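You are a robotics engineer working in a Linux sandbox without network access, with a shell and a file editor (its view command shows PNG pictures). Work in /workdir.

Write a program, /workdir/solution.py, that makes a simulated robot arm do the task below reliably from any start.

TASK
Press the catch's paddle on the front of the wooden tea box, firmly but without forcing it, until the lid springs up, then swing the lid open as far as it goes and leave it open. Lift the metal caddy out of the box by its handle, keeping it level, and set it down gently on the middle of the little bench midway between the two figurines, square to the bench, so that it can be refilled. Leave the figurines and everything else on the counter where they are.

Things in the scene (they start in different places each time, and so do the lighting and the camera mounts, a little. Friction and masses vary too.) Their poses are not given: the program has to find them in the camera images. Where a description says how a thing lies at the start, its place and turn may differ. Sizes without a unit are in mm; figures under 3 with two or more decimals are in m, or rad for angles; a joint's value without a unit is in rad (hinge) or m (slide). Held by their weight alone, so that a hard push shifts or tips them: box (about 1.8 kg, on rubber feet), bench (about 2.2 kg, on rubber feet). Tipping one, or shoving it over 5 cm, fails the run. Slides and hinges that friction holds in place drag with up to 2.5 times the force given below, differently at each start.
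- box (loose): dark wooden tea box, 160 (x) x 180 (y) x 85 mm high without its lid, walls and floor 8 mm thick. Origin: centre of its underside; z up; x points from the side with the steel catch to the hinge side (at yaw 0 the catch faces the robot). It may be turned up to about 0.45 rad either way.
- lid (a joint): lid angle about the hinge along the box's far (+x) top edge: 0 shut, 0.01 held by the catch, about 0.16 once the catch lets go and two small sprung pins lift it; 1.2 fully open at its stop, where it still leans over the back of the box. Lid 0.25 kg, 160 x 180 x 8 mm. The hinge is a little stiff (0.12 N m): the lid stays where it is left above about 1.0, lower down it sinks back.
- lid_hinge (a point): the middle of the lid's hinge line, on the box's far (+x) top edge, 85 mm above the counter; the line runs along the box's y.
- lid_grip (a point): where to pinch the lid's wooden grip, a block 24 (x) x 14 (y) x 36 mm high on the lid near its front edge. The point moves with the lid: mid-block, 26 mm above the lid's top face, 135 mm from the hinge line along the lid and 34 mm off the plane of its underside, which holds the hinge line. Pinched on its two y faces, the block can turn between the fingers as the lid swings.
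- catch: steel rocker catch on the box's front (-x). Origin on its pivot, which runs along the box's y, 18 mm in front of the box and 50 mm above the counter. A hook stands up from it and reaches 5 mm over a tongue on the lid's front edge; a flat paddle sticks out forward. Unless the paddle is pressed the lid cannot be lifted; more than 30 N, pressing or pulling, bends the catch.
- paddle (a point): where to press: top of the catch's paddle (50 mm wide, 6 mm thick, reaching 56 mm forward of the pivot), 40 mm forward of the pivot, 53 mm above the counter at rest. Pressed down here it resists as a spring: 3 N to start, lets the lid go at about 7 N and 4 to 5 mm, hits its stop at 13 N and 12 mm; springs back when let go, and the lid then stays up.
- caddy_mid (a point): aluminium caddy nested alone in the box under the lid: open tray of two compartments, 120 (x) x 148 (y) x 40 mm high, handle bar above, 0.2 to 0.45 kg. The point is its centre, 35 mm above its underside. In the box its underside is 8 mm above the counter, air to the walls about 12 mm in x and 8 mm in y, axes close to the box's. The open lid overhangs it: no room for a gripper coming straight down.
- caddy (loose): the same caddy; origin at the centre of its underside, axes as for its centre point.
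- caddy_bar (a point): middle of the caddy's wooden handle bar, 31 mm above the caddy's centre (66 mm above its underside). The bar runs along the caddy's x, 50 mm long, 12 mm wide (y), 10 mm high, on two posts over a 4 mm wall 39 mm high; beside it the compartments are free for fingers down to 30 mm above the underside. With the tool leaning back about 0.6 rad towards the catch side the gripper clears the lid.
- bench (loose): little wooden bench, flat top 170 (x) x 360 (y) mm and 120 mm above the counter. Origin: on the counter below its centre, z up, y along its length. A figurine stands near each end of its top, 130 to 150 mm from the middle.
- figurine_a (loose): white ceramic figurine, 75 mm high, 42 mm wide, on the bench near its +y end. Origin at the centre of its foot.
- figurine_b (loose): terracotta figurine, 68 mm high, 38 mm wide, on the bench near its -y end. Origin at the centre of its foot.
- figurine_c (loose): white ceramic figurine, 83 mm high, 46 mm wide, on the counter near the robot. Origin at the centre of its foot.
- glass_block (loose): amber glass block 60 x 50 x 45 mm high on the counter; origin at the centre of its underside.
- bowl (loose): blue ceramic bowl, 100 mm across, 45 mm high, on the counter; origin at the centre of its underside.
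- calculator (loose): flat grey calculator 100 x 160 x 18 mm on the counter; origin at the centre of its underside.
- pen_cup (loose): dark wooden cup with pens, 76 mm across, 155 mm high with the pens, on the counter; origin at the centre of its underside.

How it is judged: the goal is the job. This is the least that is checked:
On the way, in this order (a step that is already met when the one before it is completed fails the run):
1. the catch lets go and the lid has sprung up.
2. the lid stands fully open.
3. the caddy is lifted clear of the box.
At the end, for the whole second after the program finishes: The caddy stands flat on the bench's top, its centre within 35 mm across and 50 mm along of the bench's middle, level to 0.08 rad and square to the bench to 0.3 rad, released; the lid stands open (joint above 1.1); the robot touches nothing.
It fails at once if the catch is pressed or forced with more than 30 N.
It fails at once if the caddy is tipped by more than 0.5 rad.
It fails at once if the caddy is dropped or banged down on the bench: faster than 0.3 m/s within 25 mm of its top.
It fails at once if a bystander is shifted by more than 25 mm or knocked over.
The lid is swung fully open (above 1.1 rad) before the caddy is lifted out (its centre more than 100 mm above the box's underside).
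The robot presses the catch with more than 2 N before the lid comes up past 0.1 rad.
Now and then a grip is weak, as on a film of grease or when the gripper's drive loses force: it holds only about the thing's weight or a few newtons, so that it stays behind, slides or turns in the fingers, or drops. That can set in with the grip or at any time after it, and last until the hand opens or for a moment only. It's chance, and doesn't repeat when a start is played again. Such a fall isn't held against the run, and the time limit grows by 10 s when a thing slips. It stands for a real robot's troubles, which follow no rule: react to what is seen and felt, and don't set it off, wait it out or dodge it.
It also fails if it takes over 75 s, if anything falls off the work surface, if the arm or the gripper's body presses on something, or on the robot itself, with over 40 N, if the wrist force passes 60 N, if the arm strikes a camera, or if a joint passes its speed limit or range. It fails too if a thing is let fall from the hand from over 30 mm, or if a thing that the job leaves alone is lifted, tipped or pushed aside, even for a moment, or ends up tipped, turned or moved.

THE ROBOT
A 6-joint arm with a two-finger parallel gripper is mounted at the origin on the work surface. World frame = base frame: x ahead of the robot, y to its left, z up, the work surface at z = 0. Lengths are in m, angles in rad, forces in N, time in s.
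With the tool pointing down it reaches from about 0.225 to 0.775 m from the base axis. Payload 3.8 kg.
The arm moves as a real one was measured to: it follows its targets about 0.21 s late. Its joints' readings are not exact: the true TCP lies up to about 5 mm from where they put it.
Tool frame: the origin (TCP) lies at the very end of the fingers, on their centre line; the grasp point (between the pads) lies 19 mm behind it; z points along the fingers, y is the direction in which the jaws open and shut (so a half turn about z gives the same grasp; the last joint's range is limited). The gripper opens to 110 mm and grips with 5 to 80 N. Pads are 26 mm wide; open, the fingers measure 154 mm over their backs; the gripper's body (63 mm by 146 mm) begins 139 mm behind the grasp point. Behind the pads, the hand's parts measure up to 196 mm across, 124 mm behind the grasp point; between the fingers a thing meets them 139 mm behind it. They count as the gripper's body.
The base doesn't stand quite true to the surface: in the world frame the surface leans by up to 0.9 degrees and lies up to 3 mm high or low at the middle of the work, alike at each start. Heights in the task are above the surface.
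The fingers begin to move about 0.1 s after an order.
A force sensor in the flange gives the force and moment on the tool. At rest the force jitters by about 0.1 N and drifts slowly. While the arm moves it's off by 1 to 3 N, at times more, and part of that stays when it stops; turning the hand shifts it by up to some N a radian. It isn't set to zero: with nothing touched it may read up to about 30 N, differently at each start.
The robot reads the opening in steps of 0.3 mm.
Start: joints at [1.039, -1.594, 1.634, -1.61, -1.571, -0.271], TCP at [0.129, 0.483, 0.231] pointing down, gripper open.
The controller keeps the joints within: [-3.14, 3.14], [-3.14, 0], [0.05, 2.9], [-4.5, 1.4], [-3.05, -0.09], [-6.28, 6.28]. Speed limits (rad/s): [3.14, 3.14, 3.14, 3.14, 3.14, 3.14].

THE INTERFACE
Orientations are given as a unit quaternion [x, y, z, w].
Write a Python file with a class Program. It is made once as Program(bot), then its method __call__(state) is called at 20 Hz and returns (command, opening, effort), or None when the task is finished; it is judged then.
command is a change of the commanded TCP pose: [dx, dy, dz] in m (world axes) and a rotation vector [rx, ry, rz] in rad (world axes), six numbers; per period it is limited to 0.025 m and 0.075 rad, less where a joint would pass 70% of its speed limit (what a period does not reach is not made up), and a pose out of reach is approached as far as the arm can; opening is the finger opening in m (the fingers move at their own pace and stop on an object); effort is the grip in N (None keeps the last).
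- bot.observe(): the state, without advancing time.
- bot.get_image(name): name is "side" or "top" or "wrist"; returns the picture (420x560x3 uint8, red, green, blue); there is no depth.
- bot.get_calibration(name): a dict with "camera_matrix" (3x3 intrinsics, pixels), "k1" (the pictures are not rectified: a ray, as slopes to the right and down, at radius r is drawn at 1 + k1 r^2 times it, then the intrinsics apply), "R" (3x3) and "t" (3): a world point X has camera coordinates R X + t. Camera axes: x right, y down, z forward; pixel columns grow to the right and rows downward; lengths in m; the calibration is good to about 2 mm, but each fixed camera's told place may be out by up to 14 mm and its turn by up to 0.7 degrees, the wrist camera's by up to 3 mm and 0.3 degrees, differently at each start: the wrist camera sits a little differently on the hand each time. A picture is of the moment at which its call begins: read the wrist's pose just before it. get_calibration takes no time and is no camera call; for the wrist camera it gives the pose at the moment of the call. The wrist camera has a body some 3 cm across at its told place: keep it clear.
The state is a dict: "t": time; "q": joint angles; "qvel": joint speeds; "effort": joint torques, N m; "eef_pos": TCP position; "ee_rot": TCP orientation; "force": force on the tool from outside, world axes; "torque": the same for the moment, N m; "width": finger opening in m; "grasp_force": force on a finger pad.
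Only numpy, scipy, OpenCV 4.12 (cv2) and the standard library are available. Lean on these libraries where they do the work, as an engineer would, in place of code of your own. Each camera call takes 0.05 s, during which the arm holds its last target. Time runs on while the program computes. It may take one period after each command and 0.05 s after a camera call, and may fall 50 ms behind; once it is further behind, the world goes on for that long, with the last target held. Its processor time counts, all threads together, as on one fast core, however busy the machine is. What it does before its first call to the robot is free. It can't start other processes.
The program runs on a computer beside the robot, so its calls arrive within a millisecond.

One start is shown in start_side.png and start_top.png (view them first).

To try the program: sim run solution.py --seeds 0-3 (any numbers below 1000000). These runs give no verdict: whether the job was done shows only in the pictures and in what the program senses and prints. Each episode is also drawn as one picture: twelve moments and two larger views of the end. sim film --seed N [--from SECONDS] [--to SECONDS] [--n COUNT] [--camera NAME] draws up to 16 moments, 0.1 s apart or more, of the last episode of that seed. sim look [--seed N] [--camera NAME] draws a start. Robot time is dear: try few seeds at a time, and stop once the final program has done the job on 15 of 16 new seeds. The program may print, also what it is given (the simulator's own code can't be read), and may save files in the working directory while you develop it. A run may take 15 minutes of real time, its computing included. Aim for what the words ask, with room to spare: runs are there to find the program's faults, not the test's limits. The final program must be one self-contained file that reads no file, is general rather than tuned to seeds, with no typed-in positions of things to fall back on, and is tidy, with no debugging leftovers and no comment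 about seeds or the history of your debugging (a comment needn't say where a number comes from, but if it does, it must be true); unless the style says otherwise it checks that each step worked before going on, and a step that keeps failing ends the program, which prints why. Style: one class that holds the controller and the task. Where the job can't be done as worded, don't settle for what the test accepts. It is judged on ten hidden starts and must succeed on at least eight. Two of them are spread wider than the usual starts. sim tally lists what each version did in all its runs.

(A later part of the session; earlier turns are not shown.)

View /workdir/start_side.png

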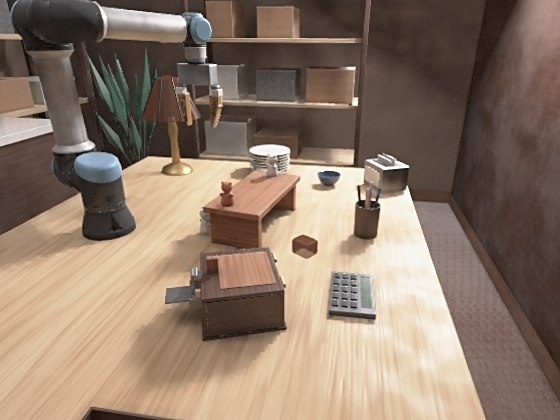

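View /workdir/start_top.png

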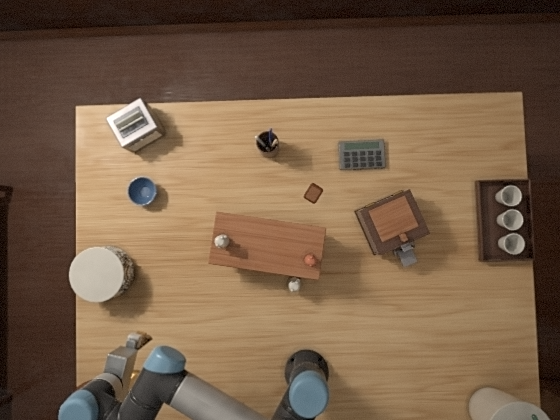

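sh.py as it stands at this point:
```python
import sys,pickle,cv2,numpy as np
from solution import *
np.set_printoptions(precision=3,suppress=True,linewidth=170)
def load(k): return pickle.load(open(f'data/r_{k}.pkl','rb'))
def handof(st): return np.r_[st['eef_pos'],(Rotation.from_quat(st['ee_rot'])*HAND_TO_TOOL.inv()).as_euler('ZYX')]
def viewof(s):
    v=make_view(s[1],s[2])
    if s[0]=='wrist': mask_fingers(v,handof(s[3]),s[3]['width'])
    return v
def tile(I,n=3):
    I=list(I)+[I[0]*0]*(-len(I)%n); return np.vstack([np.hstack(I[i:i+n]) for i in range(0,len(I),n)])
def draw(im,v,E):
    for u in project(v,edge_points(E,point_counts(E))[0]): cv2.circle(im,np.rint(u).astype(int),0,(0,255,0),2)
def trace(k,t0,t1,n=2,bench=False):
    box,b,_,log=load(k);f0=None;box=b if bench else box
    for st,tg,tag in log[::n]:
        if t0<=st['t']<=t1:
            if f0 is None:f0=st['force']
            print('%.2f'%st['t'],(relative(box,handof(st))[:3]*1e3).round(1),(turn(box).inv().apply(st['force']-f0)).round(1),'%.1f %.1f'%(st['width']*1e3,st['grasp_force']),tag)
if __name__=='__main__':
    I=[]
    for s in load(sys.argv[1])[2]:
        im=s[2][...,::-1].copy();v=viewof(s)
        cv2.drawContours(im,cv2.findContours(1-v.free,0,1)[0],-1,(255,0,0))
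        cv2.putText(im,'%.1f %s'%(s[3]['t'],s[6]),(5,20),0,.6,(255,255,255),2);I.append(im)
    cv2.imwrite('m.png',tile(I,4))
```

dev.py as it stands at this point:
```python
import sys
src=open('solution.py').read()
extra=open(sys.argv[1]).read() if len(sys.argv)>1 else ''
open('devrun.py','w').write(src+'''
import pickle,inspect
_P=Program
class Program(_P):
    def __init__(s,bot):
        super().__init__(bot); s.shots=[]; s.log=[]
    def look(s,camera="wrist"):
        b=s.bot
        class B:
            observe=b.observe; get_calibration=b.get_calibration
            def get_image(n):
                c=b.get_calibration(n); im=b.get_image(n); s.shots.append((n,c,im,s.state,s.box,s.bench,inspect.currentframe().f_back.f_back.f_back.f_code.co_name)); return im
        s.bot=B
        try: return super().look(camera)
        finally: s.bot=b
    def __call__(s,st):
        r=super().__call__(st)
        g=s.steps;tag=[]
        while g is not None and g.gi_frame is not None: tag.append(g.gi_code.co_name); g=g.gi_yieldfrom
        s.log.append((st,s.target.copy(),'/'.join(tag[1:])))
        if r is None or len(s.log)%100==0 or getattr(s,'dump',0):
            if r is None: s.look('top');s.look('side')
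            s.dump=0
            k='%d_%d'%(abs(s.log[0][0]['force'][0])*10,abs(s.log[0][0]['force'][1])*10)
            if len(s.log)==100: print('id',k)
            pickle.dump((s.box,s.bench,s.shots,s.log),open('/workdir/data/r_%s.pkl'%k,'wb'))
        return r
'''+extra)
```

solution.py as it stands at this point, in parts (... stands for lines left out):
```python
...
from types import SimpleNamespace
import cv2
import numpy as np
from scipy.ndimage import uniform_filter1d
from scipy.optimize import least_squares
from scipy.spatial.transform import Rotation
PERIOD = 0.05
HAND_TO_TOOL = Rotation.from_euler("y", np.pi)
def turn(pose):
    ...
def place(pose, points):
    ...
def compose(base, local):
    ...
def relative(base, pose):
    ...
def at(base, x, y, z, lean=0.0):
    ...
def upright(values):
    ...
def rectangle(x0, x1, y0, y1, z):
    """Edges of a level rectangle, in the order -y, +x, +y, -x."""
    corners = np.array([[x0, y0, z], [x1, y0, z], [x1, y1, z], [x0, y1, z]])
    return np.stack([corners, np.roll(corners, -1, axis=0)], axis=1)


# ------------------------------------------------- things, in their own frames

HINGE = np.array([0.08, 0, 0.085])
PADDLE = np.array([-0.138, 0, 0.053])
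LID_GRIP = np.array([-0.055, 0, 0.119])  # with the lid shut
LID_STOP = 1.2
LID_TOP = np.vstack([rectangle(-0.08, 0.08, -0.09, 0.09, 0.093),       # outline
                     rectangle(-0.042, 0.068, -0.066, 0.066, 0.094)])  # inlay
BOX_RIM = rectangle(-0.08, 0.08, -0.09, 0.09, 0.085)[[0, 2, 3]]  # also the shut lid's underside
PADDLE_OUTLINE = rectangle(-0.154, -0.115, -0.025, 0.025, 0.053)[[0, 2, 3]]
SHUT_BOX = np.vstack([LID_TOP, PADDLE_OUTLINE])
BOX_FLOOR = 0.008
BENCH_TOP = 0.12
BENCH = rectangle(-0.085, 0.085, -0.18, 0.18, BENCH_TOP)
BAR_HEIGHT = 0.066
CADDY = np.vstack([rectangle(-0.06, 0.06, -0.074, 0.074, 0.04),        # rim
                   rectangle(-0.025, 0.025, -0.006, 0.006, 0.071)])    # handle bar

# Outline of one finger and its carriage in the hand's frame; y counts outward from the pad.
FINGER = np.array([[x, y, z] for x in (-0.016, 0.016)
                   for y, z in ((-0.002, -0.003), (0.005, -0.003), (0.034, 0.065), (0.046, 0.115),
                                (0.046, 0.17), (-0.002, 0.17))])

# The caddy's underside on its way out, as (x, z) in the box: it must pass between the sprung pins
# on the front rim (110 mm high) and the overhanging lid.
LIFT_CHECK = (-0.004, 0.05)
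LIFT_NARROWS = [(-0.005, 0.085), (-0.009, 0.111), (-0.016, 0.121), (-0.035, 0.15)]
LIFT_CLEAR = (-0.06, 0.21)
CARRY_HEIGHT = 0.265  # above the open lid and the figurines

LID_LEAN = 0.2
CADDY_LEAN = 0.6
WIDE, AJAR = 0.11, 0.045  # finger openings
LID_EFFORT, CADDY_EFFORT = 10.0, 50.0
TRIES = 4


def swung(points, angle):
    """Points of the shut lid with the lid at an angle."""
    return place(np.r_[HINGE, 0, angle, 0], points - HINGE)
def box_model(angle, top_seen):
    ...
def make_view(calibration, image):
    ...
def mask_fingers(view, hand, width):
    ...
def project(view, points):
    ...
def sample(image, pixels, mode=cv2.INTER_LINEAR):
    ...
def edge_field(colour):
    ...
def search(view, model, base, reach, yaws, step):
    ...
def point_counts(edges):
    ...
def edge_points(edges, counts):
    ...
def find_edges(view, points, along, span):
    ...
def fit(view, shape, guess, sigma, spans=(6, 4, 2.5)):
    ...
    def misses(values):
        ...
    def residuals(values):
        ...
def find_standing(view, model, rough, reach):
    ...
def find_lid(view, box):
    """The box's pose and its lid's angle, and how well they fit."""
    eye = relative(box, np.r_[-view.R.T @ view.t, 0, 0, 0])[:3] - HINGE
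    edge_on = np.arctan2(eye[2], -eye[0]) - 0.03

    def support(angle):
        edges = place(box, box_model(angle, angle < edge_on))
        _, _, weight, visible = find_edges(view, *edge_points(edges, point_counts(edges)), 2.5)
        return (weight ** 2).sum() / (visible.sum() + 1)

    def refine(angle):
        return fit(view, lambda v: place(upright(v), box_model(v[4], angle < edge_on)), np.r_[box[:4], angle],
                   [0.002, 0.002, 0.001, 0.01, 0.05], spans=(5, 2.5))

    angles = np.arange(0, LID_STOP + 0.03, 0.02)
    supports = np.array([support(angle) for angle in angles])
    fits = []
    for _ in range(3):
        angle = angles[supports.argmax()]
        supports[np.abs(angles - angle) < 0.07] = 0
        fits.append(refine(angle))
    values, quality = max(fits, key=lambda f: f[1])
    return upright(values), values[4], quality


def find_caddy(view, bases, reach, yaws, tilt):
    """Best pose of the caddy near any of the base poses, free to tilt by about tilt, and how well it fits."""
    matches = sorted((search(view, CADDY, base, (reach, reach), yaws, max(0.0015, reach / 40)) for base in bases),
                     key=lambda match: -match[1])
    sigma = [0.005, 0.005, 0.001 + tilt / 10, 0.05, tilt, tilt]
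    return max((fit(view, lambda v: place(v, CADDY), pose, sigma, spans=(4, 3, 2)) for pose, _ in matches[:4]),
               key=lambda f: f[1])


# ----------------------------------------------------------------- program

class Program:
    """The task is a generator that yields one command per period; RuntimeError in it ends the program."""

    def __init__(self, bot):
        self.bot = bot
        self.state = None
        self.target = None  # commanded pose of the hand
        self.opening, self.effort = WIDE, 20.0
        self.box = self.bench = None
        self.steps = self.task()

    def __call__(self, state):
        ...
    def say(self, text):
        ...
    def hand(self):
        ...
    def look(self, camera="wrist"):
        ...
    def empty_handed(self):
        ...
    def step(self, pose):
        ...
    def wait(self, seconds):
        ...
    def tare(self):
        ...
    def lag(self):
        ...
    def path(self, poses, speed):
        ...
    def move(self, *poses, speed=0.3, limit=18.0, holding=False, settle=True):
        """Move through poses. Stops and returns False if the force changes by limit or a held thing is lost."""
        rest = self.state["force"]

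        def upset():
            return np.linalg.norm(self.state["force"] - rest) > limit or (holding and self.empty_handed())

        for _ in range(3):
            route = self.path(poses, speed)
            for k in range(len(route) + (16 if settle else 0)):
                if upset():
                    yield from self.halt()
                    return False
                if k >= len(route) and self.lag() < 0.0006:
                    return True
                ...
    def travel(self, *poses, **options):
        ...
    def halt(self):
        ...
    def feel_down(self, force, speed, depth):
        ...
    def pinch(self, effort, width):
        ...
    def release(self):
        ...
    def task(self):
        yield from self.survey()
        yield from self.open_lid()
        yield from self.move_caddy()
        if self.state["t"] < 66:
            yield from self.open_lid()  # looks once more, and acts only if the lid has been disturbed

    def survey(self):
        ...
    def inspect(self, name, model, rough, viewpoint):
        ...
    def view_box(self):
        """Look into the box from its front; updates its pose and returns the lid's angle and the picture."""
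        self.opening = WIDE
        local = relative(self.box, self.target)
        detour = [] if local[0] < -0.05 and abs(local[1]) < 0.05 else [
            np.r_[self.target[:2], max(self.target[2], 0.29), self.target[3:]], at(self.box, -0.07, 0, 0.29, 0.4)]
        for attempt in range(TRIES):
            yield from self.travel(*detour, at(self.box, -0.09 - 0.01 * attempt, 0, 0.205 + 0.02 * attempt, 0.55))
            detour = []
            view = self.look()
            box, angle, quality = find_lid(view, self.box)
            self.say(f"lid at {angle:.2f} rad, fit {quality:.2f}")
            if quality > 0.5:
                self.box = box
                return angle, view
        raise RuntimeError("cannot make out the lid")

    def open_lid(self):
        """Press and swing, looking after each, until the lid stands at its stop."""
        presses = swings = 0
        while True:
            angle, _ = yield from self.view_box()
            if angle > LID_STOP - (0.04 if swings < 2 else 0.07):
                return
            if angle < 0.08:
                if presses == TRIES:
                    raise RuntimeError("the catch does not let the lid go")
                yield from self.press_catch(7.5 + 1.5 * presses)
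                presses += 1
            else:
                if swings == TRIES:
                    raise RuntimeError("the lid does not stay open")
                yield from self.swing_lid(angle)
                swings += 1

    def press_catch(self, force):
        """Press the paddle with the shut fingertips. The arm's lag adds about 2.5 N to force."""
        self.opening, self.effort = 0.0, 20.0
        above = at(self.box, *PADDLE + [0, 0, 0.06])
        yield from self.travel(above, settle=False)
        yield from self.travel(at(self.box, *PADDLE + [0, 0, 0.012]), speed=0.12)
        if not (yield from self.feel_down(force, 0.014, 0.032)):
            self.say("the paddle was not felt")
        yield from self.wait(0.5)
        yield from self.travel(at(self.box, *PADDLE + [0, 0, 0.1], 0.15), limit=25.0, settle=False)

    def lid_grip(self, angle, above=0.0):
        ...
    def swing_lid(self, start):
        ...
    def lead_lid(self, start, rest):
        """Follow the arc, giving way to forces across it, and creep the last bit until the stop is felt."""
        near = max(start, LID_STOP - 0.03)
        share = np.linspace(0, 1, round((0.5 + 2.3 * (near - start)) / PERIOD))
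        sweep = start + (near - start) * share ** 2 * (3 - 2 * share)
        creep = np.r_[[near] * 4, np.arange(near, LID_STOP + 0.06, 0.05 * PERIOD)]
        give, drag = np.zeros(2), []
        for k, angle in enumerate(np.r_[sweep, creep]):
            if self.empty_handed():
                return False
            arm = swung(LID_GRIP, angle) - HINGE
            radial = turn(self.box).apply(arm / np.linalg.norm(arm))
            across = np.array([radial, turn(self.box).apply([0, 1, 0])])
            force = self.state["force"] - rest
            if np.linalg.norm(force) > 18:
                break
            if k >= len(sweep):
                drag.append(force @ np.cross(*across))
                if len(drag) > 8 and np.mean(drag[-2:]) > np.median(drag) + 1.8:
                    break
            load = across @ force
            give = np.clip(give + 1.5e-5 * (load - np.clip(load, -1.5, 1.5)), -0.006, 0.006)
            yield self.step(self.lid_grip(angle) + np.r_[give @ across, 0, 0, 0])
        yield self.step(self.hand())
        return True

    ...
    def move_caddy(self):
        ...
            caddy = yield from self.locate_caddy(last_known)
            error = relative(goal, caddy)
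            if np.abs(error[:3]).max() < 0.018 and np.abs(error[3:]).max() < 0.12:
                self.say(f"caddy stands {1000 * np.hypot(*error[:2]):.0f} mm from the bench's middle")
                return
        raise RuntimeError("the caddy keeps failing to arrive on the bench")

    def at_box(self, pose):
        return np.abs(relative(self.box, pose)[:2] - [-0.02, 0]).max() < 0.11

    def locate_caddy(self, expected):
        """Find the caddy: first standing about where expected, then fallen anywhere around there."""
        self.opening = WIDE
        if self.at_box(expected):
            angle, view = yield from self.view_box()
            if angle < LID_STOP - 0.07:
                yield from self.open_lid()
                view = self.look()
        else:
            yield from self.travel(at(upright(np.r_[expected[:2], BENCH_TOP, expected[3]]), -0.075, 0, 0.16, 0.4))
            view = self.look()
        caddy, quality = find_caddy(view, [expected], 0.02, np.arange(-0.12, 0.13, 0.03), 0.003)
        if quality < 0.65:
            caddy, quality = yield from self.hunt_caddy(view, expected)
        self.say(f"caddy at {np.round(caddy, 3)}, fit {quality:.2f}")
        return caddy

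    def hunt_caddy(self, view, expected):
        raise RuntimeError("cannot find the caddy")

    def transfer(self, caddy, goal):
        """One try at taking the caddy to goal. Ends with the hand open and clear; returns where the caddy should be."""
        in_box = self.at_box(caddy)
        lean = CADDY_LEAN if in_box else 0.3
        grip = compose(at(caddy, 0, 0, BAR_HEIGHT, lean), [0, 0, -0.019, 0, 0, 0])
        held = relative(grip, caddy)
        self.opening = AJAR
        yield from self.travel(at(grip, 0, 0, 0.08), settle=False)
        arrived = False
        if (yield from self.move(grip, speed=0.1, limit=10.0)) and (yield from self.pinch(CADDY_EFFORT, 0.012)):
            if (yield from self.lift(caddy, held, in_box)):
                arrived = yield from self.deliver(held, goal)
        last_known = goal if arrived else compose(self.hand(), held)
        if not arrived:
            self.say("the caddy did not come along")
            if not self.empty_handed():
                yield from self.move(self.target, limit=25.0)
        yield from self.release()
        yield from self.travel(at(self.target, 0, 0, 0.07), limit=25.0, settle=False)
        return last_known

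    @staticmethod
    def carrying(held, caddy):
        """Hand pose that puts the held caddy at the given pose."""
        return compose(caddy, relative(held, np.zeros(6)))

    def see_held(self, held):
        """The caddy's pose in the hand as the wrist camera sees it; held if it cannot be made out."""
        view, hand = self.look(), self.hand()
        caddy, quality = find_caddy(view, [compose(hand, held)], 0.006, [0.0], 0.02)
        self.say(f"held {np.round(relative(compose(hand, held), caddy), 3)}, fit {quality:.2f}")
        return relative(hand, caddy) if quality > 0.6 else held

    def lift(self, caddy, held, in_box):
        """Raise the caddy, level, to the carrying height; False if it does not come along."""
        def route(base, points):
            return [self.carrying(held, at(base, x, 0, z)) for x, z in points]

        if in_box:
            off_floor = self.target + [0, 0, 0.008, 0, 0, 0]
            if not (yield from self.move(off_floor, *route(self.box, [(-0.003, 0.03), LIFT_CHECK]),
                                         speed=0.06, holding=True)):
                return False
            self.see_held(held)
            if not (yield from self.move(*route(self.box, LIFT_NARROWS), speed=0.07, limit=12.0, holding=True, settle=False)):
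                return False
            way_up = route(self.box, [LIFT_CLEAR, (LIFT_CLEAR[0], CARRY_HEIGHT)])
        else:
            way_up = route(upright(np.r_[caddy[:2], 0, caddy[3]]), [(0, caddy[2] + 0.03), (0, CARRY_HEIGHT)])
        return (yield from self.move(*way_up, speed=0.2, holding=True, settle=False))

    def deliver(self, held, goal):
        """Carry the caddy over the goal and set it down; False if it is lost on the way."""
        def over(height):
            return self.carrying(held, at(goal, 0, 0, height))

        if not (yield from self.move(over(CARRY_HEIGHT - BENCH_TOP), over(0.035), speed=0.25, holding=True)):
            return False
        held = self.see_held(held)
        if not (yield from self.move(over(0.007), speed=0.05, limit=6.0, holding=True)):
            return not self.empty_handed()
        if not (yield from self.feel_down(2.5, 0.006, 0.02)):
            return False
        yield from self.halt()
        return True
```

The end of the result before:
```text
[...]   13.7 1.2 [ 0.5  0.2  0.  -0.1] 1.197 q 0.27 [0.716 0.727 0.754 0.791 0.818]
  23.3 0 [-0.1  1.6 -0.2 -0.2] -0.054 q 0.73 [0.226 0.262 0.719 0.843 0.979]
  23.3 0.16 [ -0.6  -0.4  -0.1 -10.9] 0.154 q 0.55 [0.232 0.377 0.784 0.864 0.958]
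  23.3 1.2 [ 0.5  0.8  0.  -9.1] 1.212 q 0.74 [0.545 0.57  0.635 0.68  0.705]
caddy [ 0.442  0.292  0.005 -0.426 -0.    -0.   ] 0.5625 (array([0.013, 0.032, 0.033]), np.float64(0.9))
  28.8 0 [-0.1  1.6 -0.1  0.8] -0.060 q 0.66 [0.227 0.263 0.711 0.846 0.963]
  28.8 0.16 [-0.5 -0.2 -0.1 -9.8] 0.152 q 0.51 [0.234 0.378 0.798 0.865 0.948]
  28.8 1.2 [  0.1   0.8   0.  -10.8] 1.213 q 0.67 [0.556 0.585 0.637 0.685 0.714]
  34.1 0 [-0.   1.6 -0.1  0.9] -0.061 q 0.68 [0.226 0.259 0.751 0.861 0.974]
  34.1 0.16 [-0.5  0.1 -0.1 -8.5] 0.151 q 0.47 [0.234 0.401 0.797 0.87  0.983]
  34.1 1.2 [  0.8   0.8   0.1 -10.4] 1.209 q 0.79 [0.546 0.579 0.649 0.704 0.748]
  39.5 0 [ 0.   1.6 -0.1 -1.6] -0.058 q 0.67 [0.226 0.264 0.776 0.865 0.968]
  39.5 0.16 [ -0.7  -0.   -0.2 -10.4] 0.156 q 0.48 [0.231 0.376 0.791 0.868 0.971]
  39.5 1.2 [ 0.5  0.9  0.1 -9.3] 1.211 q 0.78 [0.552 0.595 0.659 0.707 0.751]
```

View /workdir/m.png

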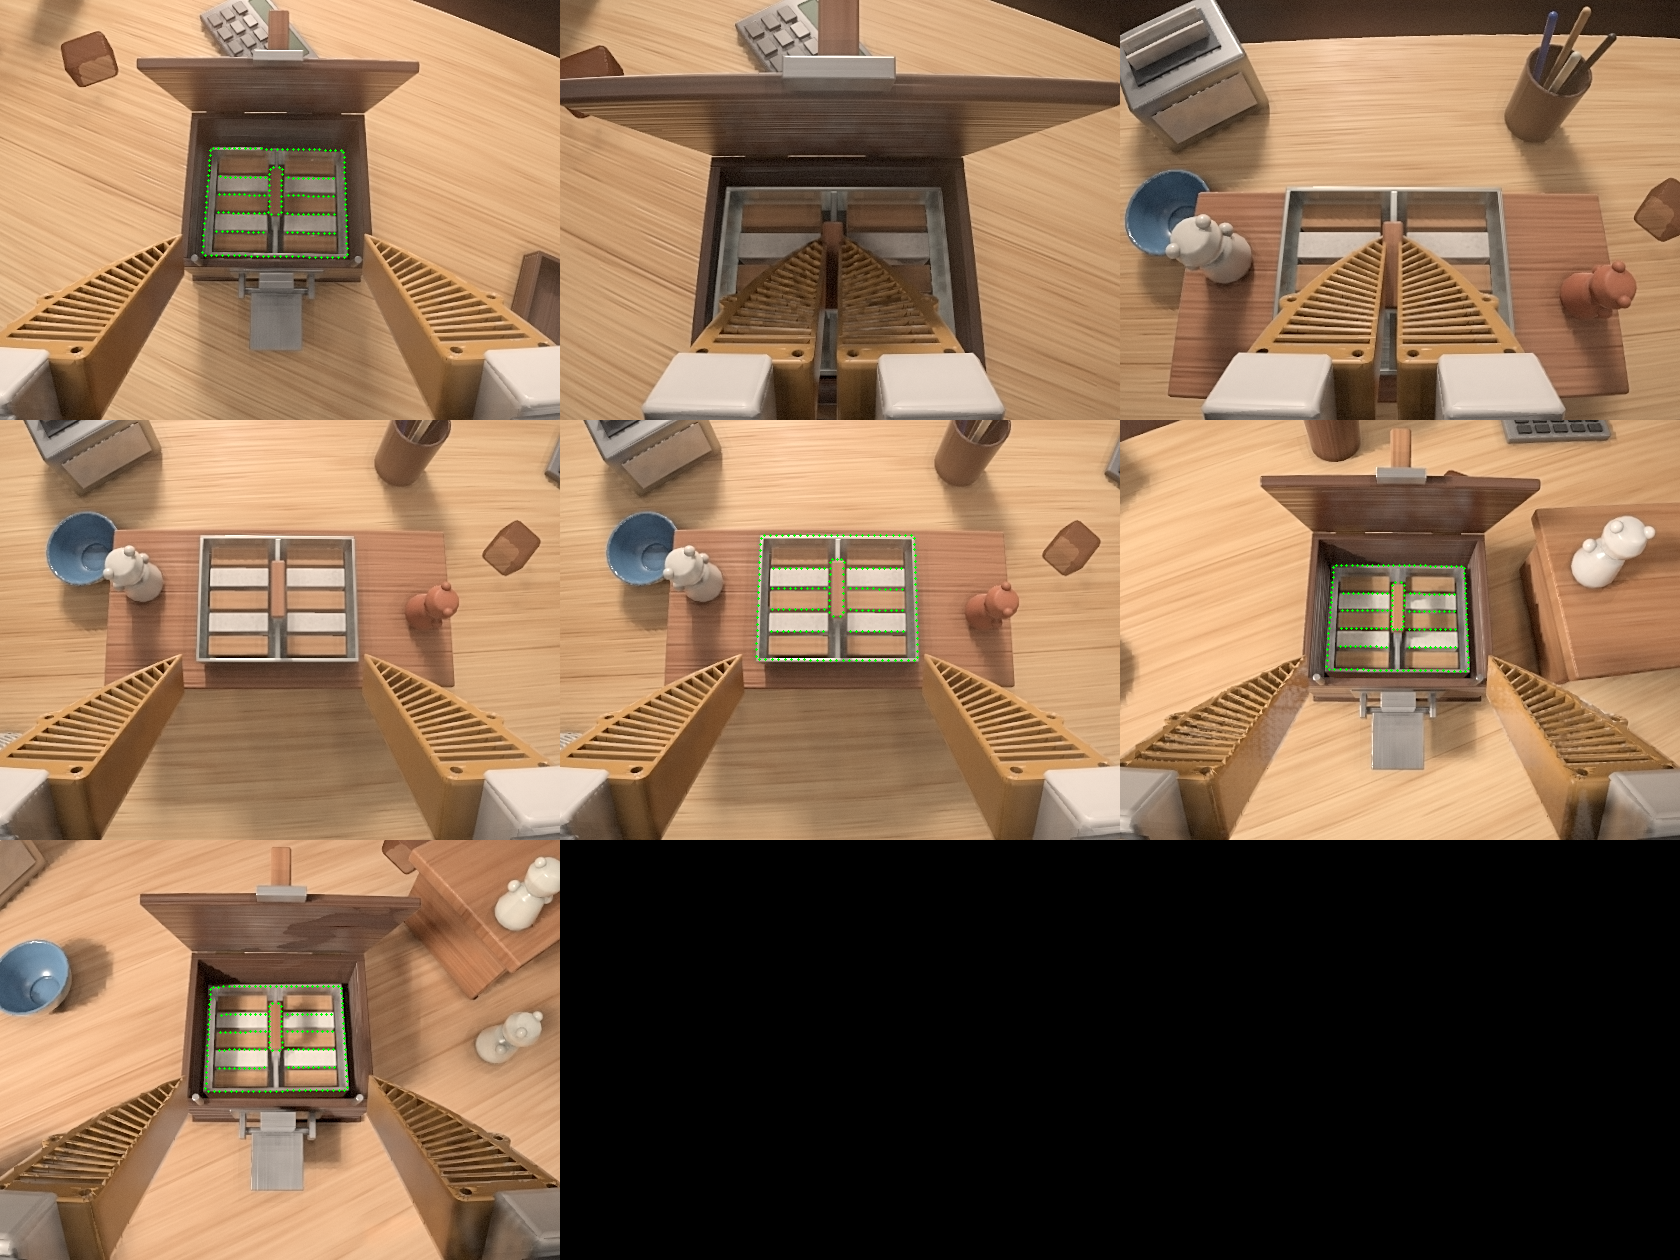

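```bash
cd /workdir; cat > t5.py <<'E'
from sh import *
import glob
def M(a,b,zs,rx,ry,zr): return np.vstack([rectangle(-rx,rx,-ry,ry,zr),rectangle(-.025,.025,-.006,.006,.071),np.array([[[x,s*.012,zs],[x,s*.064,zs]] for x in(-b,-a,a,b) for s in(1,-1)])])
for f in sorted(glob.glob('data/r_*')):
    box,bench,S,log=pickle.load(open(f,'rb'));print(f)
    for s in S:
        v=viewof(s)
        if s[6]=='locate_caddy' or (s[6]=='view_box' and 20<s[3]['t']<29):
            base=at(s[4],0,0,.008) if s[6]=='view_box' else at(bench,0,0,.12)
            d=[.013,.032,.028,.06,.074,.04]
            c,sc=search(v,M(*d),base,(.02,.02),np.arange(-.12,.13,.03),.0015)
            r,q=fit(v,lambda p:place(p[:6],M(*p[6:])),np.r_[c,d],[.005,.005,.0005,.05,.005,.005,.002,.002,.004,.002,.002,.0001],(4,3,2,2))
            print(sc,1e3*relative(base,r[:6]),1e3*r[6:],q)
E
python3 t5.py
```

```text
data/r_24_154.pkl
0.8835350235155524 [ -2.815   3.445   0.018 -16.657  -0.008   0.806] [12.919 31.489 29.145 60.74  74.407 40.   ] 0.8602150537634409
0.8838272094726562 [-1.978  1.709  0.016 -8.299 -0.051  0.642] [12.857 31.45  28.766 60.878 74.373 40.   ] 0.8817204301075269
0.9005948034804107 [ 2.498  1.431  0.014 -1.398  0.2    0.695] [13.039 32.023 23.018 59.096 74.579 40.004] 0.9347826086956522
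data/r_6_59.pkl
0.8904261535871427 [ 1.071  1.595  0.005 -7.164  0.058  0.317] [12.667 31.275 28.863 60.503 74.242 40.   ] 0.9572192513368984
0.8921958611357167 [ 2.203  0.709  0.032 -1.222 -0.049  0.668] [12.803 31.698 29.372 61.211 75.229 40.   ] 0.9679144385026738
0.9007685494688806 [ 1.096  0.3    0.016 -1.743 -0.103  0.468] [12.84  31.407 28.662 60.752 74.625 40.   ] 0.967391304347826
0.8707112592392251 [2.499 0.829 0.032 0.535 0.026 0.698] [12.988 31.698 28.561 61.258 75.233 40.001] 0.9567567567567568
data/r_84_162.pkl
0.888312782939925 [2.314 3.854 0.02  6.842 0.034 0.617] [12.697 31.635 28.94  60.524 74.851 40.   ] 0.918918918918919
0.8969481797909648 [ 3.666  2.208  0.033  8.804 -0.013  0.449] [12.734 31.819 28.988 60.968 75.486 40.001] 0.9293478260869565
```

```bash
cd /workdir; python3 - <<'E'
s=open('solution.py').read()
def rep(a,b):
    global s
    assert s.count(a)==1,a
    s=s.replace(a,b)
def between(a,b,new):
    global s
    i=s.index(a);j=s.index(b,i) if b else len(s)
    s=s[:i]+new+s[j:]
between("CADDY = np.vstack","\n# Outline of one","""CADDY = np.vstack([rectangle(-0.0606, 0.0606, -0.0747, 0.0747, 0.04),  # rim, as wide as it looks
                   rectangle(-0.025, 0.025, -0.006, 0.006, 0.071),     # handle bar
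                   [[[x, side * 0.012, 0.029], [x, side * 0.064, 0.029]]  # stripes in the compartments
                    for x in (-0.0316, -0.0128, 0.0128, 0.0316) for side in (1, -1)]])
""")
rep("BOX_RIM = rect","""INLAY_SPOTS = np.stack(np.meshgrid(np.linspace(-0.035, 0.06, 15), np.linspace(-0.058, 0.058, 15), [0.094]), axis=-1)[:, :, 0]
BOX_RIM = rect""")
rep("10.0, 50.0","10.0, 40.0")
rep("CARRY_HEIGHT = 0.265  # above the open lid and the figurines\n","CARRY_HEIGHT = 0.265  # above the open lid and the figurines\nHOVER = 0.055  # leaves room for a caddy that has slid down in the fingers\n")
between("    def refine(angle):","    angles = np","""    def refine(angle):
        top_seen = angle < edge_on
        values, quality = fit(view, lambda v: place(v[:6], box_model(v[6], top_seen)), np.r_[box, angle],
                              [0.002, 0.002, 0.0005, 0.01, 0.002, 0.008, 0.05], spans=(5, 3, 2.5))
        if top_seen:  # an open box has an outline like a shut lid, but not the inlay's even hue
            hues = sample(view.colour, project(view, place(values[:6], swung(INLAY_SPOTS, values[6]))))[..., 2]
            quality -= max(0.0, np.ptp(np.percentile(hues, [10, 90])) - 0.25)
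        return values, quality

""")
rep("return upright(values), values[4], quality","return upright(values), values[6], quality")
rep("-eye[0]) - 0.03","-eye[0]) - 0.1")
between("def find_caddy","\n\n# -----",'''def find_caddy(view, bases, reach, yaws, slack):
    """Best pose of the caddy near any of the base poses, and how well it fits.

    slack is how far, in rad, it may tilt from the base; its height is freed in proportion.
    """
    step = np.clip(reach / 20, 0.0015, 0.003)
    matches = sorted((search(view, CADDY, base, (reach, reach), yaws, step) for base in bases), key=lambda m: -m[1])
    sigma = [0.005, 0.005, 0.001 + slack / 10, 0.05, slack + 1e-4, slack + 1e-4]
    spans = (6, 4, 3, 2) if slack else (4, 3, 2)
    return max((fit(view, lambda v: place(v, CADDY), pose, sigma, spans) for pose, _ in matches[:4]),
               key=lambda f: f[1])
''')
rep('< 0.007\n','< 0.0035\n')
rep("""        yield from self.open_lid()
        yield from self.move_caddy()
        if self.state["t"] < 66:""","""        yield from self.press_catch(PRESS_FORCE)
        yield from self.open_lid()
        yield from self.move_caddy()
        if self.state["t"] < 60:""")
rep("TRIES = 4\n","PRESS_FORCE = 7.5  # the arm's lag adds about 3 N\nTRIES = 4\n")
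rep("""                if presses == TRIES:
                    raise RuntimeError("the catch does not let the lid go")
                yield from self.press_catch(7.5 + 1.5 * presses)
                presses += 1
""","""                presses += 1
                if presses == TRIES:
                    raise RuntimeError("the catch does not let the lid go")
                yield from self.press_catch(PRESS_FORCE + 1.5 * presses)
""")
rep('"""Press and swing, looking after each, until the lid stands at its stop."""','"""Look at the lid, and swing it or press the catch again, until it stands at its stop."""')
rep("fingertips. The arm's lag adds about 2.5 N to force.","fingertips until it pushes back with force.")
rep("local[0] < -0.05 and","local[0] < -0.02 and")
rep("near = max(start, LID_STOP - 0.03)","near = max(start, LID_STOP - 0.03)")
rep("LID_STOP + 0.06, 0.05 * PERIOD","LID_STOP + 0.1, 0.06 * PERIOD")
between("    def at_box(self",None,'''    def at_box(self, pose):
        return np.abs(relative(self.box, pose)[:2] - [-0.02, 0]).max() < 0.11

    def locate_caddy(self, expected):
        """Find the caddy: standing below the expected pose or, failing that, fallen anywhere around there."""
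        self.opening = WIDE
        ground = upright(np.r_[expected[:2], 0, expected[3]])
        if self.at_box(expected):
            angle, view = yield from self.view_box()
            if angle < LID_STOP - 0.07:
                yield from self.open_lid()
                view = self.look()
            seat = at(self.box, 0, 0, BOX_FLOOR)
        else:
            yield from self.travel(at(ground, -0.07, 0, 0.3, 0.25))
            view = self.look()
            seat = at(ground, 0, 0, self.bench[2] + BENCH_TOP)
        caddy, quality = find_caddy(view, [seat], 0.02, np.arange(-0.12, 0.13, 0.03), 0.0)
        for back, height, lean in ((-0.05, 0.34, 0.1), (-0.1, 0.36, 0.3), (0.0, 0.38, 0.0)):
            if quality > 0.7:
                break
            if self.target[2] < 0.3:
                yield from self.travel(np.r_[self.target[:2], 0.3, self.target[3:]], settle=False)
            yield from self.travel(at(ground, back, 0, height, lean))
            caddy, quality = find_fallen_caddy(self.look(), ground)
        self.say(f"caddy at {np.round(caddy, 3)}, fit {quality:.2f}")
        if quality <= 0.7:
            raise RuntimeError("cannot find the caddy standing handle up")
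        return caddy

    def transfer(self, caddy, goal):
        """One try at taking the caddy to goal. Ends with the hand open and clear; returns where the caddy may be."""
        lean = np.clip((CADDY_LEAN if self.at_box(caddy) else 0.3) + caddy[4], -0.3, 1.0)
        grip = at(at(caddy, 0, 0, BAR_HEIGHT, lean), 0, 0, -PAD_DEPTH)
        self.held = relative(grip, caddy)
        self.opening = AJAR
        yield from self.travel(at(grip, 0, 0, 0.08), settle=False)
        gripped = (yield from self.move(grip, speed=0.1, limit=10.0)) and (yield from self.pinch(CADDY_EFFORT, 0.011))
        if not gripped:
            self.say("no firm grip on the caddy")
        elif not ((yield from self.lift(caddy)) and (yield from self.deliver(goal))):
            self.say("the caddy did not come along")
        last_known = compose(self.hand(), self.held) if gripped else caddy
        yield from self.release()
        yield from self.travel(at(self.target, 0, 0, 0.08), limit=25.0, settle=False)
        return last_known

    def carry(self, *poses, **options):
        """Move the held caddy through poses; False if it is lost or stopped on the way."""
        hand = relative(self.held, np.zeros(6))
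        return (yield from self.move(*(compose(pose, hand) for pose in poses), holding=True, **options))

    def check_held(self):
        """See how the caddy hangs in the hand: "firm", "slipped" or "unseen". Updates self.held."""
        view, hand = self.look(), self.hand()
        expected = compose(hand, self.held)
        caddy, quality = find_caddy(view, [expected], 0.006, [0.0], 0.0)
        if quality > 0.75 and np.linalg.norm(caddy[:3] - expected[:3]) < 0.007:
            sideways = relative(expected, caddy)[1]  # the pinch has centred the bar between the fingers
            self.held = compose(self.held, upright([0, sideways, 0, 0]))
            return "firm"
        bases = [at(expected, 0, 0, -drop, lean) for drop in (0, 0.012, 0.024) for lean in (-0.3, -0.15, 0, 0.15, 0.3)]
        caddy, quality = find_caddy(view, bases, 0.025, [0.0], 0.05)
        if quality < 0.7:
            return "unseen"
        self.held, shift = relative(hand, caddy), relative(expected, caddy)
        self.say(f"caddy has moved in the hand by {np.round(shift, 3)}, fit {quality:.2f}")
        return "slipped" if np.abs(shift[:3]).max() > 0.006 or np.abs(shift[3:]).max() > 0.08 else "firm"

    def lift(self, caddy):
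        """Raise the caddy to the carrying height; False if it is lost or had to be put back."""
        local = relative(self.box, caddy)
        if self.at_box(caddy) and local[2] < 0.02 and np.abs(local[3:]).max() < 0.15:
            if not (yield from self.lift_from_box(caddy)):
                return False
            way_up = [at(self.box, x, 0, z) for x, z in (LIFT_CLEAR, (LIFT_CLEAR[0], CARRY_HEIGHT))]
        else:
            spot = at(self.box, min(local[0], LIFT_CLEAR[0]), local[1], 0)[:2] if self.at_box(caddy) else caddy[:2]
            way_up = [caddy + [0, 0, 0.04, 0, 0, 0], np.r_[spot, max(caddy[2] + 0.04, LIFT_CLEAR[1]), caddy[3:]],
                      upright(np.r_[spot, CARRY_HEIGHT, caddy[3]])]
        return self.still_held((yield from self.carry(*way_up, speed=0.2, settle=False)))

    def still_held(self, moved):
        if not moved and not self.empty_handed():
            raise RuntimeError("the caddy ran into something")
        return moved

    def lift_from_box(self, caddy):
        """Thread the level caddy out between rim and lid; if it slips or snags, put it back for a fresh grip."""
        check, *narrows = (at(self.box, x, 0, z) for x, z in [LIFT_CHECK, *LIFT_NARROWS])
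        if ((yield from self.carry(caddy + [0, 0, 0.008, 0, 0, 0], check - [0, 0, 0.02, 0, 0, 0], check, speed=0.06))
                and self.check_held() != "slipped"
                and (yield from self.carry(*narrows, speed=0.07, limit=12.0, settle=False))):
            return True
        if not self.empty_handed():
            height = compose(self.hand(), self.held)[2]
            way_back = [pose for pose in [check, *narrows][::-1] if pose[2] < height]
            if way_back:
                yield from self.carry(*way_back, speed=0.06, limit=12.0)
            yield from self.set_down(at(self.box, LIFT_CHECK[0], 0, BOX_FLOOR))
        return False

    def deliver(self, goal):
        """Carry the caddy over the goal and set it down; False if it is lost on the way."""
        route = at(goal, 0, 0, CARRY_HEIGHT - BENCH_TOP), at(goal, 0, 0, HOVER)
        return self.still_held((yield from self.carry(*route, speed=0.25))) and (yield from self.set_down(goal))

    def set_down(self, seat):
        """Lower the caddy from just above seat until that takes its weight; False if it is lost first."""
        if self.empty_handed():
            return False
        if self.check_held() == "unseen":
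            landed = yield from self.feel_down(2.5, 0.01, HOVER + 0.02)
        else:
            height = max(relative(seat, compose(self.hand(), self.held))[2], 0.007)
            stopped = not (yield from self.carry(at(seat, 0, 0, height), at(seat, 0, 0, 0.007), speed=0.06, limit=7.0))
            landed = stopped or (yield from self.feel_down(2.0, 0.006, 0.02))
        yield from self.halt()
        if not landed and not self.empty_handed():
            self.say("the touchdown was not felt")
        return not self.empty_handed()
''')
rep("\n\n# ----------------------------------------------------------------- program",'''

def find_fallen_caddy(view, ground):
    """Look around a spot on the counter for the caddy, turned any way: first level, then propped on something."""
    yaws = np.arange(-np.pi / 2, np.pi / 2, 0.07)
    level = find_caddy(view, [at(ground, 0, 0, z) for z in (0, 0.04, 0.08, BENCH_TOP)], 0.15, yaws, 0.02)
    if level[1] > 0.8:
        return level
    tilts = [(0.35, 0), (-0.35, 0), (0.7, 0), (-0.7, 0), (0, 0.4), (0, -0.4)]
    bases = [compose(ground, [0, 0, z, 0, *tilt]) for z in (0.03, 0.08, 0.13) for tilt in tilts]
    return max(level, find_caddy(view, bases, 0.1, np.arange(-0.6, 0.61, 0.1), 0.15), key=lambda f: f[1])


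# ----------------------------------------------------------------- program''')
rep("        self.steps = self.task()","        self.held = None  # pose of the caddy in the hand\n        self.steps = self.task()")
rep("WIDE, AJAR =","PAD_DEPTH = 0.019  # from the TCP back to the middle of the pads\nWIDE, AJAR =")
open('solution.py','w').write(s)
E
cat > t6.py <<'E'
from sh import *
import glob,time,sys
for f in sorted(glob.glob('data/r_*')):
    box,bench,S,log=pickle.load(open(f,'rb'));print(f)
    v=viewof(S[0]);a=(upright([0.55, 0, 0, 0]), (0.3, 0.6), np.arange(-0.9, 0.91, 0.04),.004)
    print(search(v,BENCH,*a),search(v,SHUT_BOX,*a))
    for s in S:
        v=viewof(s);t=time.time()
        if s[6]=='view_box':
            b,a,q=find_lid(v,s[4]);print(' lid %.1f'%s[3]['t'],(1e3*relative(s[4],b)[:4]).round(1),'%.3f %.2f'%(a,q),'%.2fs'%(time.time()-t))
            if a>1 and s[3]['t']<25:
                print('   caddy',find_caddy(v,[at(b,0,0,.008)],.02,np.arange(-0.12, 0.13, 0.03),0))
        if s[6]=='locate_caddy' or s[6]=='inspect' or (s[6]=='view_box' and s[3]['t']>40):
            h=handof(s[3]);g=upright(np.r_[at(upright(h),.07,0,0)[:2],0,h[3]])
            print('   fallen',s[6],find_fallen_caddy(v,g),'%.2fs'%(time.time()-t))
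E
python3 t6.py
```

```text
data/r_24_154.pkl
(array([ 0.562,  0.336,  0.   , -0.06 ,  0.   ,  0.   ]), np.float64(0.7967866717644457)) (array([ 0.566, -0.296,  0.   ,  0.42 ,  0.   ,  0.   ]), np.float64(0.6853046240083206))
   fallen inspect (array([ 0.551,  0.396, -0.001, -0.059,  0.   , -0.001]), np.float64(0.574468085106383)) 2.56s
   fallen inspect (array([ 0.591, -0.313,  0.01 ,  0.415,  0.377,  0.066]), np.float64(0.6631016042780749)) 2.49s
 lid 8.0 [-1.1 -0.1 -0.2  0.1] 0.043 0.89 0.12s
 lid 13.7 [0.1 0.2 0.2 1.3] 0.177 0.96 0.12s
 lid 23.5 [-0.7  2.2  0.1 -7.9] 1.211 0.82 0.12s
   caddy (array([ 0.574, -0.315,  0.004,  0.388, -0.   ,  0.   ]), np.float64(0.851063829787234))
 lid 24.1 [ 0.3  0.3 -0.   0.8] 1.199 0.65 0.12s
   caddy (array([ 0.574, -0.315,  0.005,  0.387, -0.   ,  0.   ]), np.float64(0.8817204301075269))
   fallen locate_caddy (array([ 0.576,  0.325,  0.123, -0.055, -0.011,  0.011]), np.float64(0.9574468085106383)) 1.23s
 lid 43.3 [0.3 0.5 0.1 0.2] 1.207 0.80 0.12s
   fallen view_box (array([ 0.628, -0.296,  0.105,  0.389, -0.838,  0.002]), np.float64(0.5957446808510638)) 2.63s
data/r_6_59.pkl
(array([ 0.438, -0.168,  0.   , -0.26 ,  0.   ,  0.   ]), np.float64(0.7850727009323408)) (array([ 0.534,  0.144,  0.   , -0.38 ,  0.   ,  0.   ]), np.float64(0.7267804219626791))
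   fallen inspect (array([ 0.435, -0.061,  0.08 , -0.267, -0.001,  0.002]), np.float64(0.40860215053763443)) 2.47s
   fallen inspect (array([ 0.516,  0.145,  0.121, -0.369, -0.002,  0.003]), np.float64(0.5053191489361702)) 2.50s
 lid 7.7 [ 0.4  0.7  0.1 -0.5] -0.010 0.94 0.11s
 lid 13.2 [ 0.1 -0.1  0.   1.2] 0.137 0.90 0.12s
 lid 22.2 [ 0.7  1.6 -0.1 -5.3] 1.215 0.76 0.12s
   caddy (array([ 0.524,  0.144,  0.01 , -0.38 ,  0.   ,  0.   ]), np.float64(0.9521276595744681))
 lid 27.5 [0.4 0.5 0.1 0.3] 1.223 0.73 0.12s
 lid 28.1 [ 0.1  0.5 -0.1  0.9] 1.215 0.72 0.12s
 lid 28.7 [ 0.6  0.6  0.1 -0.5] 1.223 0.73 0.12s
 lid 33.8 [ 0.3  0.5  0.1 -2. ] 1.225 0.73 0.13s
 lid 39.0 [ 0.3  0.2  0.1 -1.2] 1.226 0.69 0.12s
 lid 44.2 [ 0.3  0.2  0.1 -1.7] 1.226 0.70 0.13s
   fallen view_box (array([ 0.525,  0.144,  0.006, -0.384, -0.015,  0.002]), np.float64(0.967741935483871)) 1.36s
 lid 49.6 [ 0.3  0.3  0.1 -2.4] 1.226 0.72 0.12s
   fallen view_box (array([ 0.525,  0.143,  0.006, -0.384, -0.015,  0.002]), np.float64(0.9627659574468085)) 1.35s
data/r_84_162.pkl
(array([ 0.498, -0.116,  0.   ,  0.14 ,  0.   ,  0.   ]), np.float64(0.6826112567253833)) (array([ 0.45 ,  0.292,  0.   , -0.42 ,  0.   ,  0.   ]), np.float64(0.6659822257310615))
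   fallen inspect (array([ 0.484, -0.009,  0.08 ,  0.131,  0.001, -0.002]), np.float64(0.4148936170212766)) 2.47s
   fallen inspect (array([ 0.455,  0.282,  0.003, -0.438,  0.005,  0.   ]), np.float64(0.6117021276595744)) 2.46s
 lid 8.1 [-1.2 -0.2 -0.3  0.2] 0.004 0.96 0.11s
 lid 13.7 [ 0.3  0.1 -0.1  0.5] 0.151 0.95 0.12s
 lid 23.3 [ 0.1  1.8  0.1 -5.6] 1.212 0.78 0.12s
   caddy (array([ 0.441,  0.293,  0.012, -0.429,  0.   ,  0.   ]), np.float64(0.925531914893617))
 lid 28.8 [ 0.1 -0.6  0.1 -9.4] 1.227 0.71 0.12s
 lid 34.1 [ 0.1 -0.  -0.1 -0.2] -0.005 0.31 0.11s
 lid 39.5 [-0.3 -0.  -0.1 -0.9] 0.005 0.38 0.11s
```

```bash
cd /workdir; python3 - <<'E'
s=open('solution.py').read()
def rep(a,b):
    global s
    assert s.count(a)==1,a
    s=s.replace(a,b)
rep("""    fits = []
    for _ in range(3):
""","""    fits = [refine(LID_STOP)]
    for _ in range(3):
""")
rep("point_counts(edges)), 2.5)","point_counts(edges)), 3.5)")
rep("""    return upright(values), values[6], quality""","""    rim = np.array([0, 0, HINGE[2]])  # drop the counter's slight tilt, keeping the rim where it was seen
    return upright(np.r_[place(values[:6], rim) - rim, values[3]]), values[6], quality""")
rep("if quality > 0.7:\n","if quality > 0.75:\n");rep("if quality <= 0.7:\n","if quality <= 0.75:\n")
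open('solution.py','w').write(s)
E
python3 t6.py | grep lid; rm data/r_*; python3 dev.py; sim run devrun.py --seeds 2-7
```

```text
 lid 8.0 [-1.1 -0.4 -0.2  0.1] 0.043 0.89 0.15s
 lid 13.7 [0.1 0.  0.2 1.1] 0.178 0.95 0.15s
 lid 23.5 [-0.7  1.5  0.1 -7.9] 1.211 0.82 0.15s
 lid 24.1 [ 0.3 -0.1 -0.   0.8] 1.199 0.65 0.15s
 lid 43.3 [ 0.3 -0.3  0.1  0.2] 1.207 0.80 0.14s
 lid 7.7 [ 0.5  0.4 -0.4 -1.1] 0.025 0.93 0.14s
 lid 13.2 [-0.  -0.2 -0.1  0.9] 0.146 0.88 0.14s
 lid 22.2 [ 0.8  0.9 -0.2 -4.9] 1.204 0.78 0.14s
 lid 27.5 [0.4 0.  0.3 2.3] 1.220 0.77 0.15s
 lid 28.1 [ 0.  -0.2 -0.   1.5] 1.211 0.75 0.15s
 lid 28.7 [ 0.6 -0.2  0.1 -0.5] 1.223 0.73 0.15s
 lid 33.8 [ 0.3 -0.1  0.2 -0.5] 1.223 0.73 0.15s
 lid 39.0 [ 0.3 -0.6  0.1 -1.2] 1.226 0.69 0.15s
 lid 44.2 [ 0.3 -0.6  0.1 -1.7] 1.226 0.70 0.15s
 lid 49.6 [ 0.3 -0.6  0.1 -2.4] 1.226 0.72 0.15s
 lid 8.1 [-1.2 -0.4 -0.3  0.2] 0.004 0.96 0.14s
 lid 13.7 [ 0.1 -0.2 -0.2  0.4] 0.163 0.92 0.15s
 lid 23.3 [ 0.1  0.9  0.1 -5.6] 1.212 0.78 0.15s
 lid 28.8 [ 0.  -1.6  0.1 -9.4] 1.227 0.71 0.15s
 lid 34.1 [ 1.3 -1.4  0.2 -8.2] 1.234 0.74 0.15s
 lid 39.5 [0.8 1.2 0.3 7.2] 1.201 0.62 0.15s
seed 2: ran (40.24 s, 1.44 s of it while the program computed)
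  peaks (forces smoothed over 0.04 s; joint_speed as a share of its limit): {'wrist_N': 10.9, 'joint_speed': 0.38}
  printed:
    [  4.5 s] bench at [ 0.431 -0.168 -0.002 -0.27 ], fit 0.97
    id 6_59
    [  6.4 s] box at [ 0.522  0.143  0.001 -0.372], fit 0.91
    [ 11.8 s] lid at 0.14 rad, fit 0.88
    [ 21.0 s] lid at 1.21 rad, fit 0.79
    [ 21.7 s] lid at 1.22 rad, fit 0.81
    [ 21.7 s] caddy at [ 0.524  0.144  0.008 -0.382 -0.     0.   ], fit 0.94
    [ 36.5 s] caddy at [ 0.431 -0.169  0.118 -0.275  0.     0.   ], fit 0.96
    [ 36.5 s] caddy stands 1 mm from the bench's middle
    [ 38.7 s] lid at 1.21 rad, fit 0.82
    [ 38.7 s] done
seed 3: ran (43.07 s, 1.42 s of it while the program computed)
  peaks (forces smoothed over 0.04 s; joint_speed as a share of its limit): {'wrist_N': 11.29, 'joint_speed': 0.38}
  printed:
    [  3.8 s] bench at [ 0.457  0.299  0.004 -0.205], fit 0.96
    id 76_0
    [  6.8 s] box at [ 0.498 -0.319 -0.003  0.073], fit 0.95
    [ 12.5 s] lid at 0.14 rad, fit 0.86
    [ 21.8 s] lid at 1.19 rad, fit 0.85
    [ 22.4 s] lid at 1.19 rad, fit 0.89
    [ 22.4 s] caddy at [ 0.494 -0.319  0.006  0.069 -0.     0.   ], fit 0.97
    [ 38.2 s] caddy at [ 0.457  0.3    0.125 -0.207 -0.     0.   ], fit 0.99
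    [ 38.2 s] caddy stands 1 mm from the bench's middle
    [ 41.5 s] lid at 1.19 rad, fit 0.80
    [ 41.5 s] done
seed 4: ran (42.12 s, 1.47 s of it while the program computed)
  peaks (forces smoothed over 0.04 s; joint_speed as a share of its limit): {'wrist_N': 11.12, 'joint_speed': 0.39}
  printed:
    [  4.8 s] bench at [ 0.515 -0.273 -0.005 -0.194], fit 0.88
    id 190_15
    [  7.0 s] box at [ 0.618  0.114 -0.    -0.378], fit 0.94
    [ 12.4 s] lid at 0.15 rad, fit 0.91
    [ 21.6 s] lid at 1.22 rad, fit 0.79
    [ 22.2 s] lid at 1.22 rad, fit 0.82
    [ 22.2 s] caddy at [ 0.621  0.118  0.008 -0.387  0.     0.   ], fit 0.87
    [ 38.0 s] caddy at [ 0.516 -0.273  0.115 -0.193  0.     0.   ], fit 0.96
    [ 38.0 s] caddy stands 1 mm from the bench's middle
    [ 40.5 s] lid at 1.21 rad, fit 0.75
    [ 40.5 s] done
seed 5: ran (41.48 s, 1.43 s of it while the program computed)
  peaks (forces smoothed over 0.04 s; joint_speed as a share of its limit): {'wrist_N': 12.04, 'joint_speed': 0.47}
  printed:
    [  3.9 s] bench at [ 0.658  0.142  0.001 -0.277], fit 0.85
    id 37_191
    [  6.3 s] box at [ 0.503 -0.302 -0.004 -0.196], fit 0.97
    [ 11.7 s] lid at 0.16 rad, fit 0.93
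    [ 21.1 s] lid at 1.22 rad, fit 0.79
    [ 21.6 s] lid at 1.22 rad, fit 0.80
    [ 21.6 s] caddy at [ 0.507 -0.301  0.005 -0.2   -0.     0.   ], fit 0.96
    [ 37.2 s] caddy at [ 0.658  0.142  0.121 -0.282 -0.     0.   ], fit 0.98
    [ 37.2 s] caddy stands 1 mm from the bench's middle
    [ 39.9 s] lid at 1.21 rad, fit 0.81
    [ 39.9 s] done
seed 6: ran (42.53 s, 1.38 s of it while the program computed)
  peaks (forces smoothed over 0.04 s; joint_speed as a share of its limit): {'wrist_N': 11.57, 'joint_speed': 0.39}
  printed:
    [  4.5 s] bench at [ 0.454 -0.176 -0.    -0.102], fit 0.94
    id 85_216
    [  6.8 s] box at [ 0.471  0.28   0.007 -0.114], fit 0.96
    [ 12.6 s] lid at 0.14 rad, fit 0.91
    [ 21.9 s] lid at 1.21 rad, fit 0.70
    [ 22.6 s] lid at 1.21 rad, fit 0.72
    [ 22.6 s] caddy at [ 0.467  0.279  0.015 -0.138  0.     0.   ], fit 0.90
    [ 38.3 s] caddy at [ 0.457 -0.176  0.12  -0.103 -0.     0.   ], fit 0.96
    [ 38.3 s] caddy stands 2 mm from the bench's middle
    [ 41.0 s] lid at 1.21 rad, fit 0.74
    [ 41.0 s] done
seed 7: ran (40.26 s, 1.41 s of it while the program computed)
  peaks (forces smoothed over 0.04 s; joint_speed as a share of its limit): {'wrist_N': 11.93, 'joint_speed': 0.45}
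  printed:
    [  3.6 s] bench at [0.525 0.186 0.003 0.194], fit 0.91
    [  5.5 s] box at [ 0.551 -0.163 -0.001 -0.248], fit 0.93
    id 45_152
    [ 11.2 s] lid at 0.17 rad, fit 0.93
    [ 20.7 s] lid at 1.21 rad, fit 0.81
    [ 21.4 s] lid at 1.21 rad, fit 0.83
    [ 21.4 s] caddy at [ 0.551 -0.163  0.008 -0.261 -0.     0.   ], fit 0.97
    [ 36.5 s] caddy at [ 0.525  0.186  0.124  0.193 -0.     0.   ], fit 0.97
    [ 36.5 s] caddy stands 1 mm from the bench's middle
    [ 38.7 s] lid at 1.20 rad, fit 0.82
    [ 38.7 s] done
seed 2 drawn, picture: /workdir/pics/film_21_2.png
seed 3 drawn, picture: /workdir/pics/film_21_3.png
seed 4 drawn, picture: /workdir/pics/film_21_4.png
seed 5 drawn, picture: /workdir/pics/film_21_5.png
seed 6 drawn, picture: /workdir/pics/film_21_6.png
seed 7 drawn, picture: /workdir/pics/film_21_7.png
6 run
```

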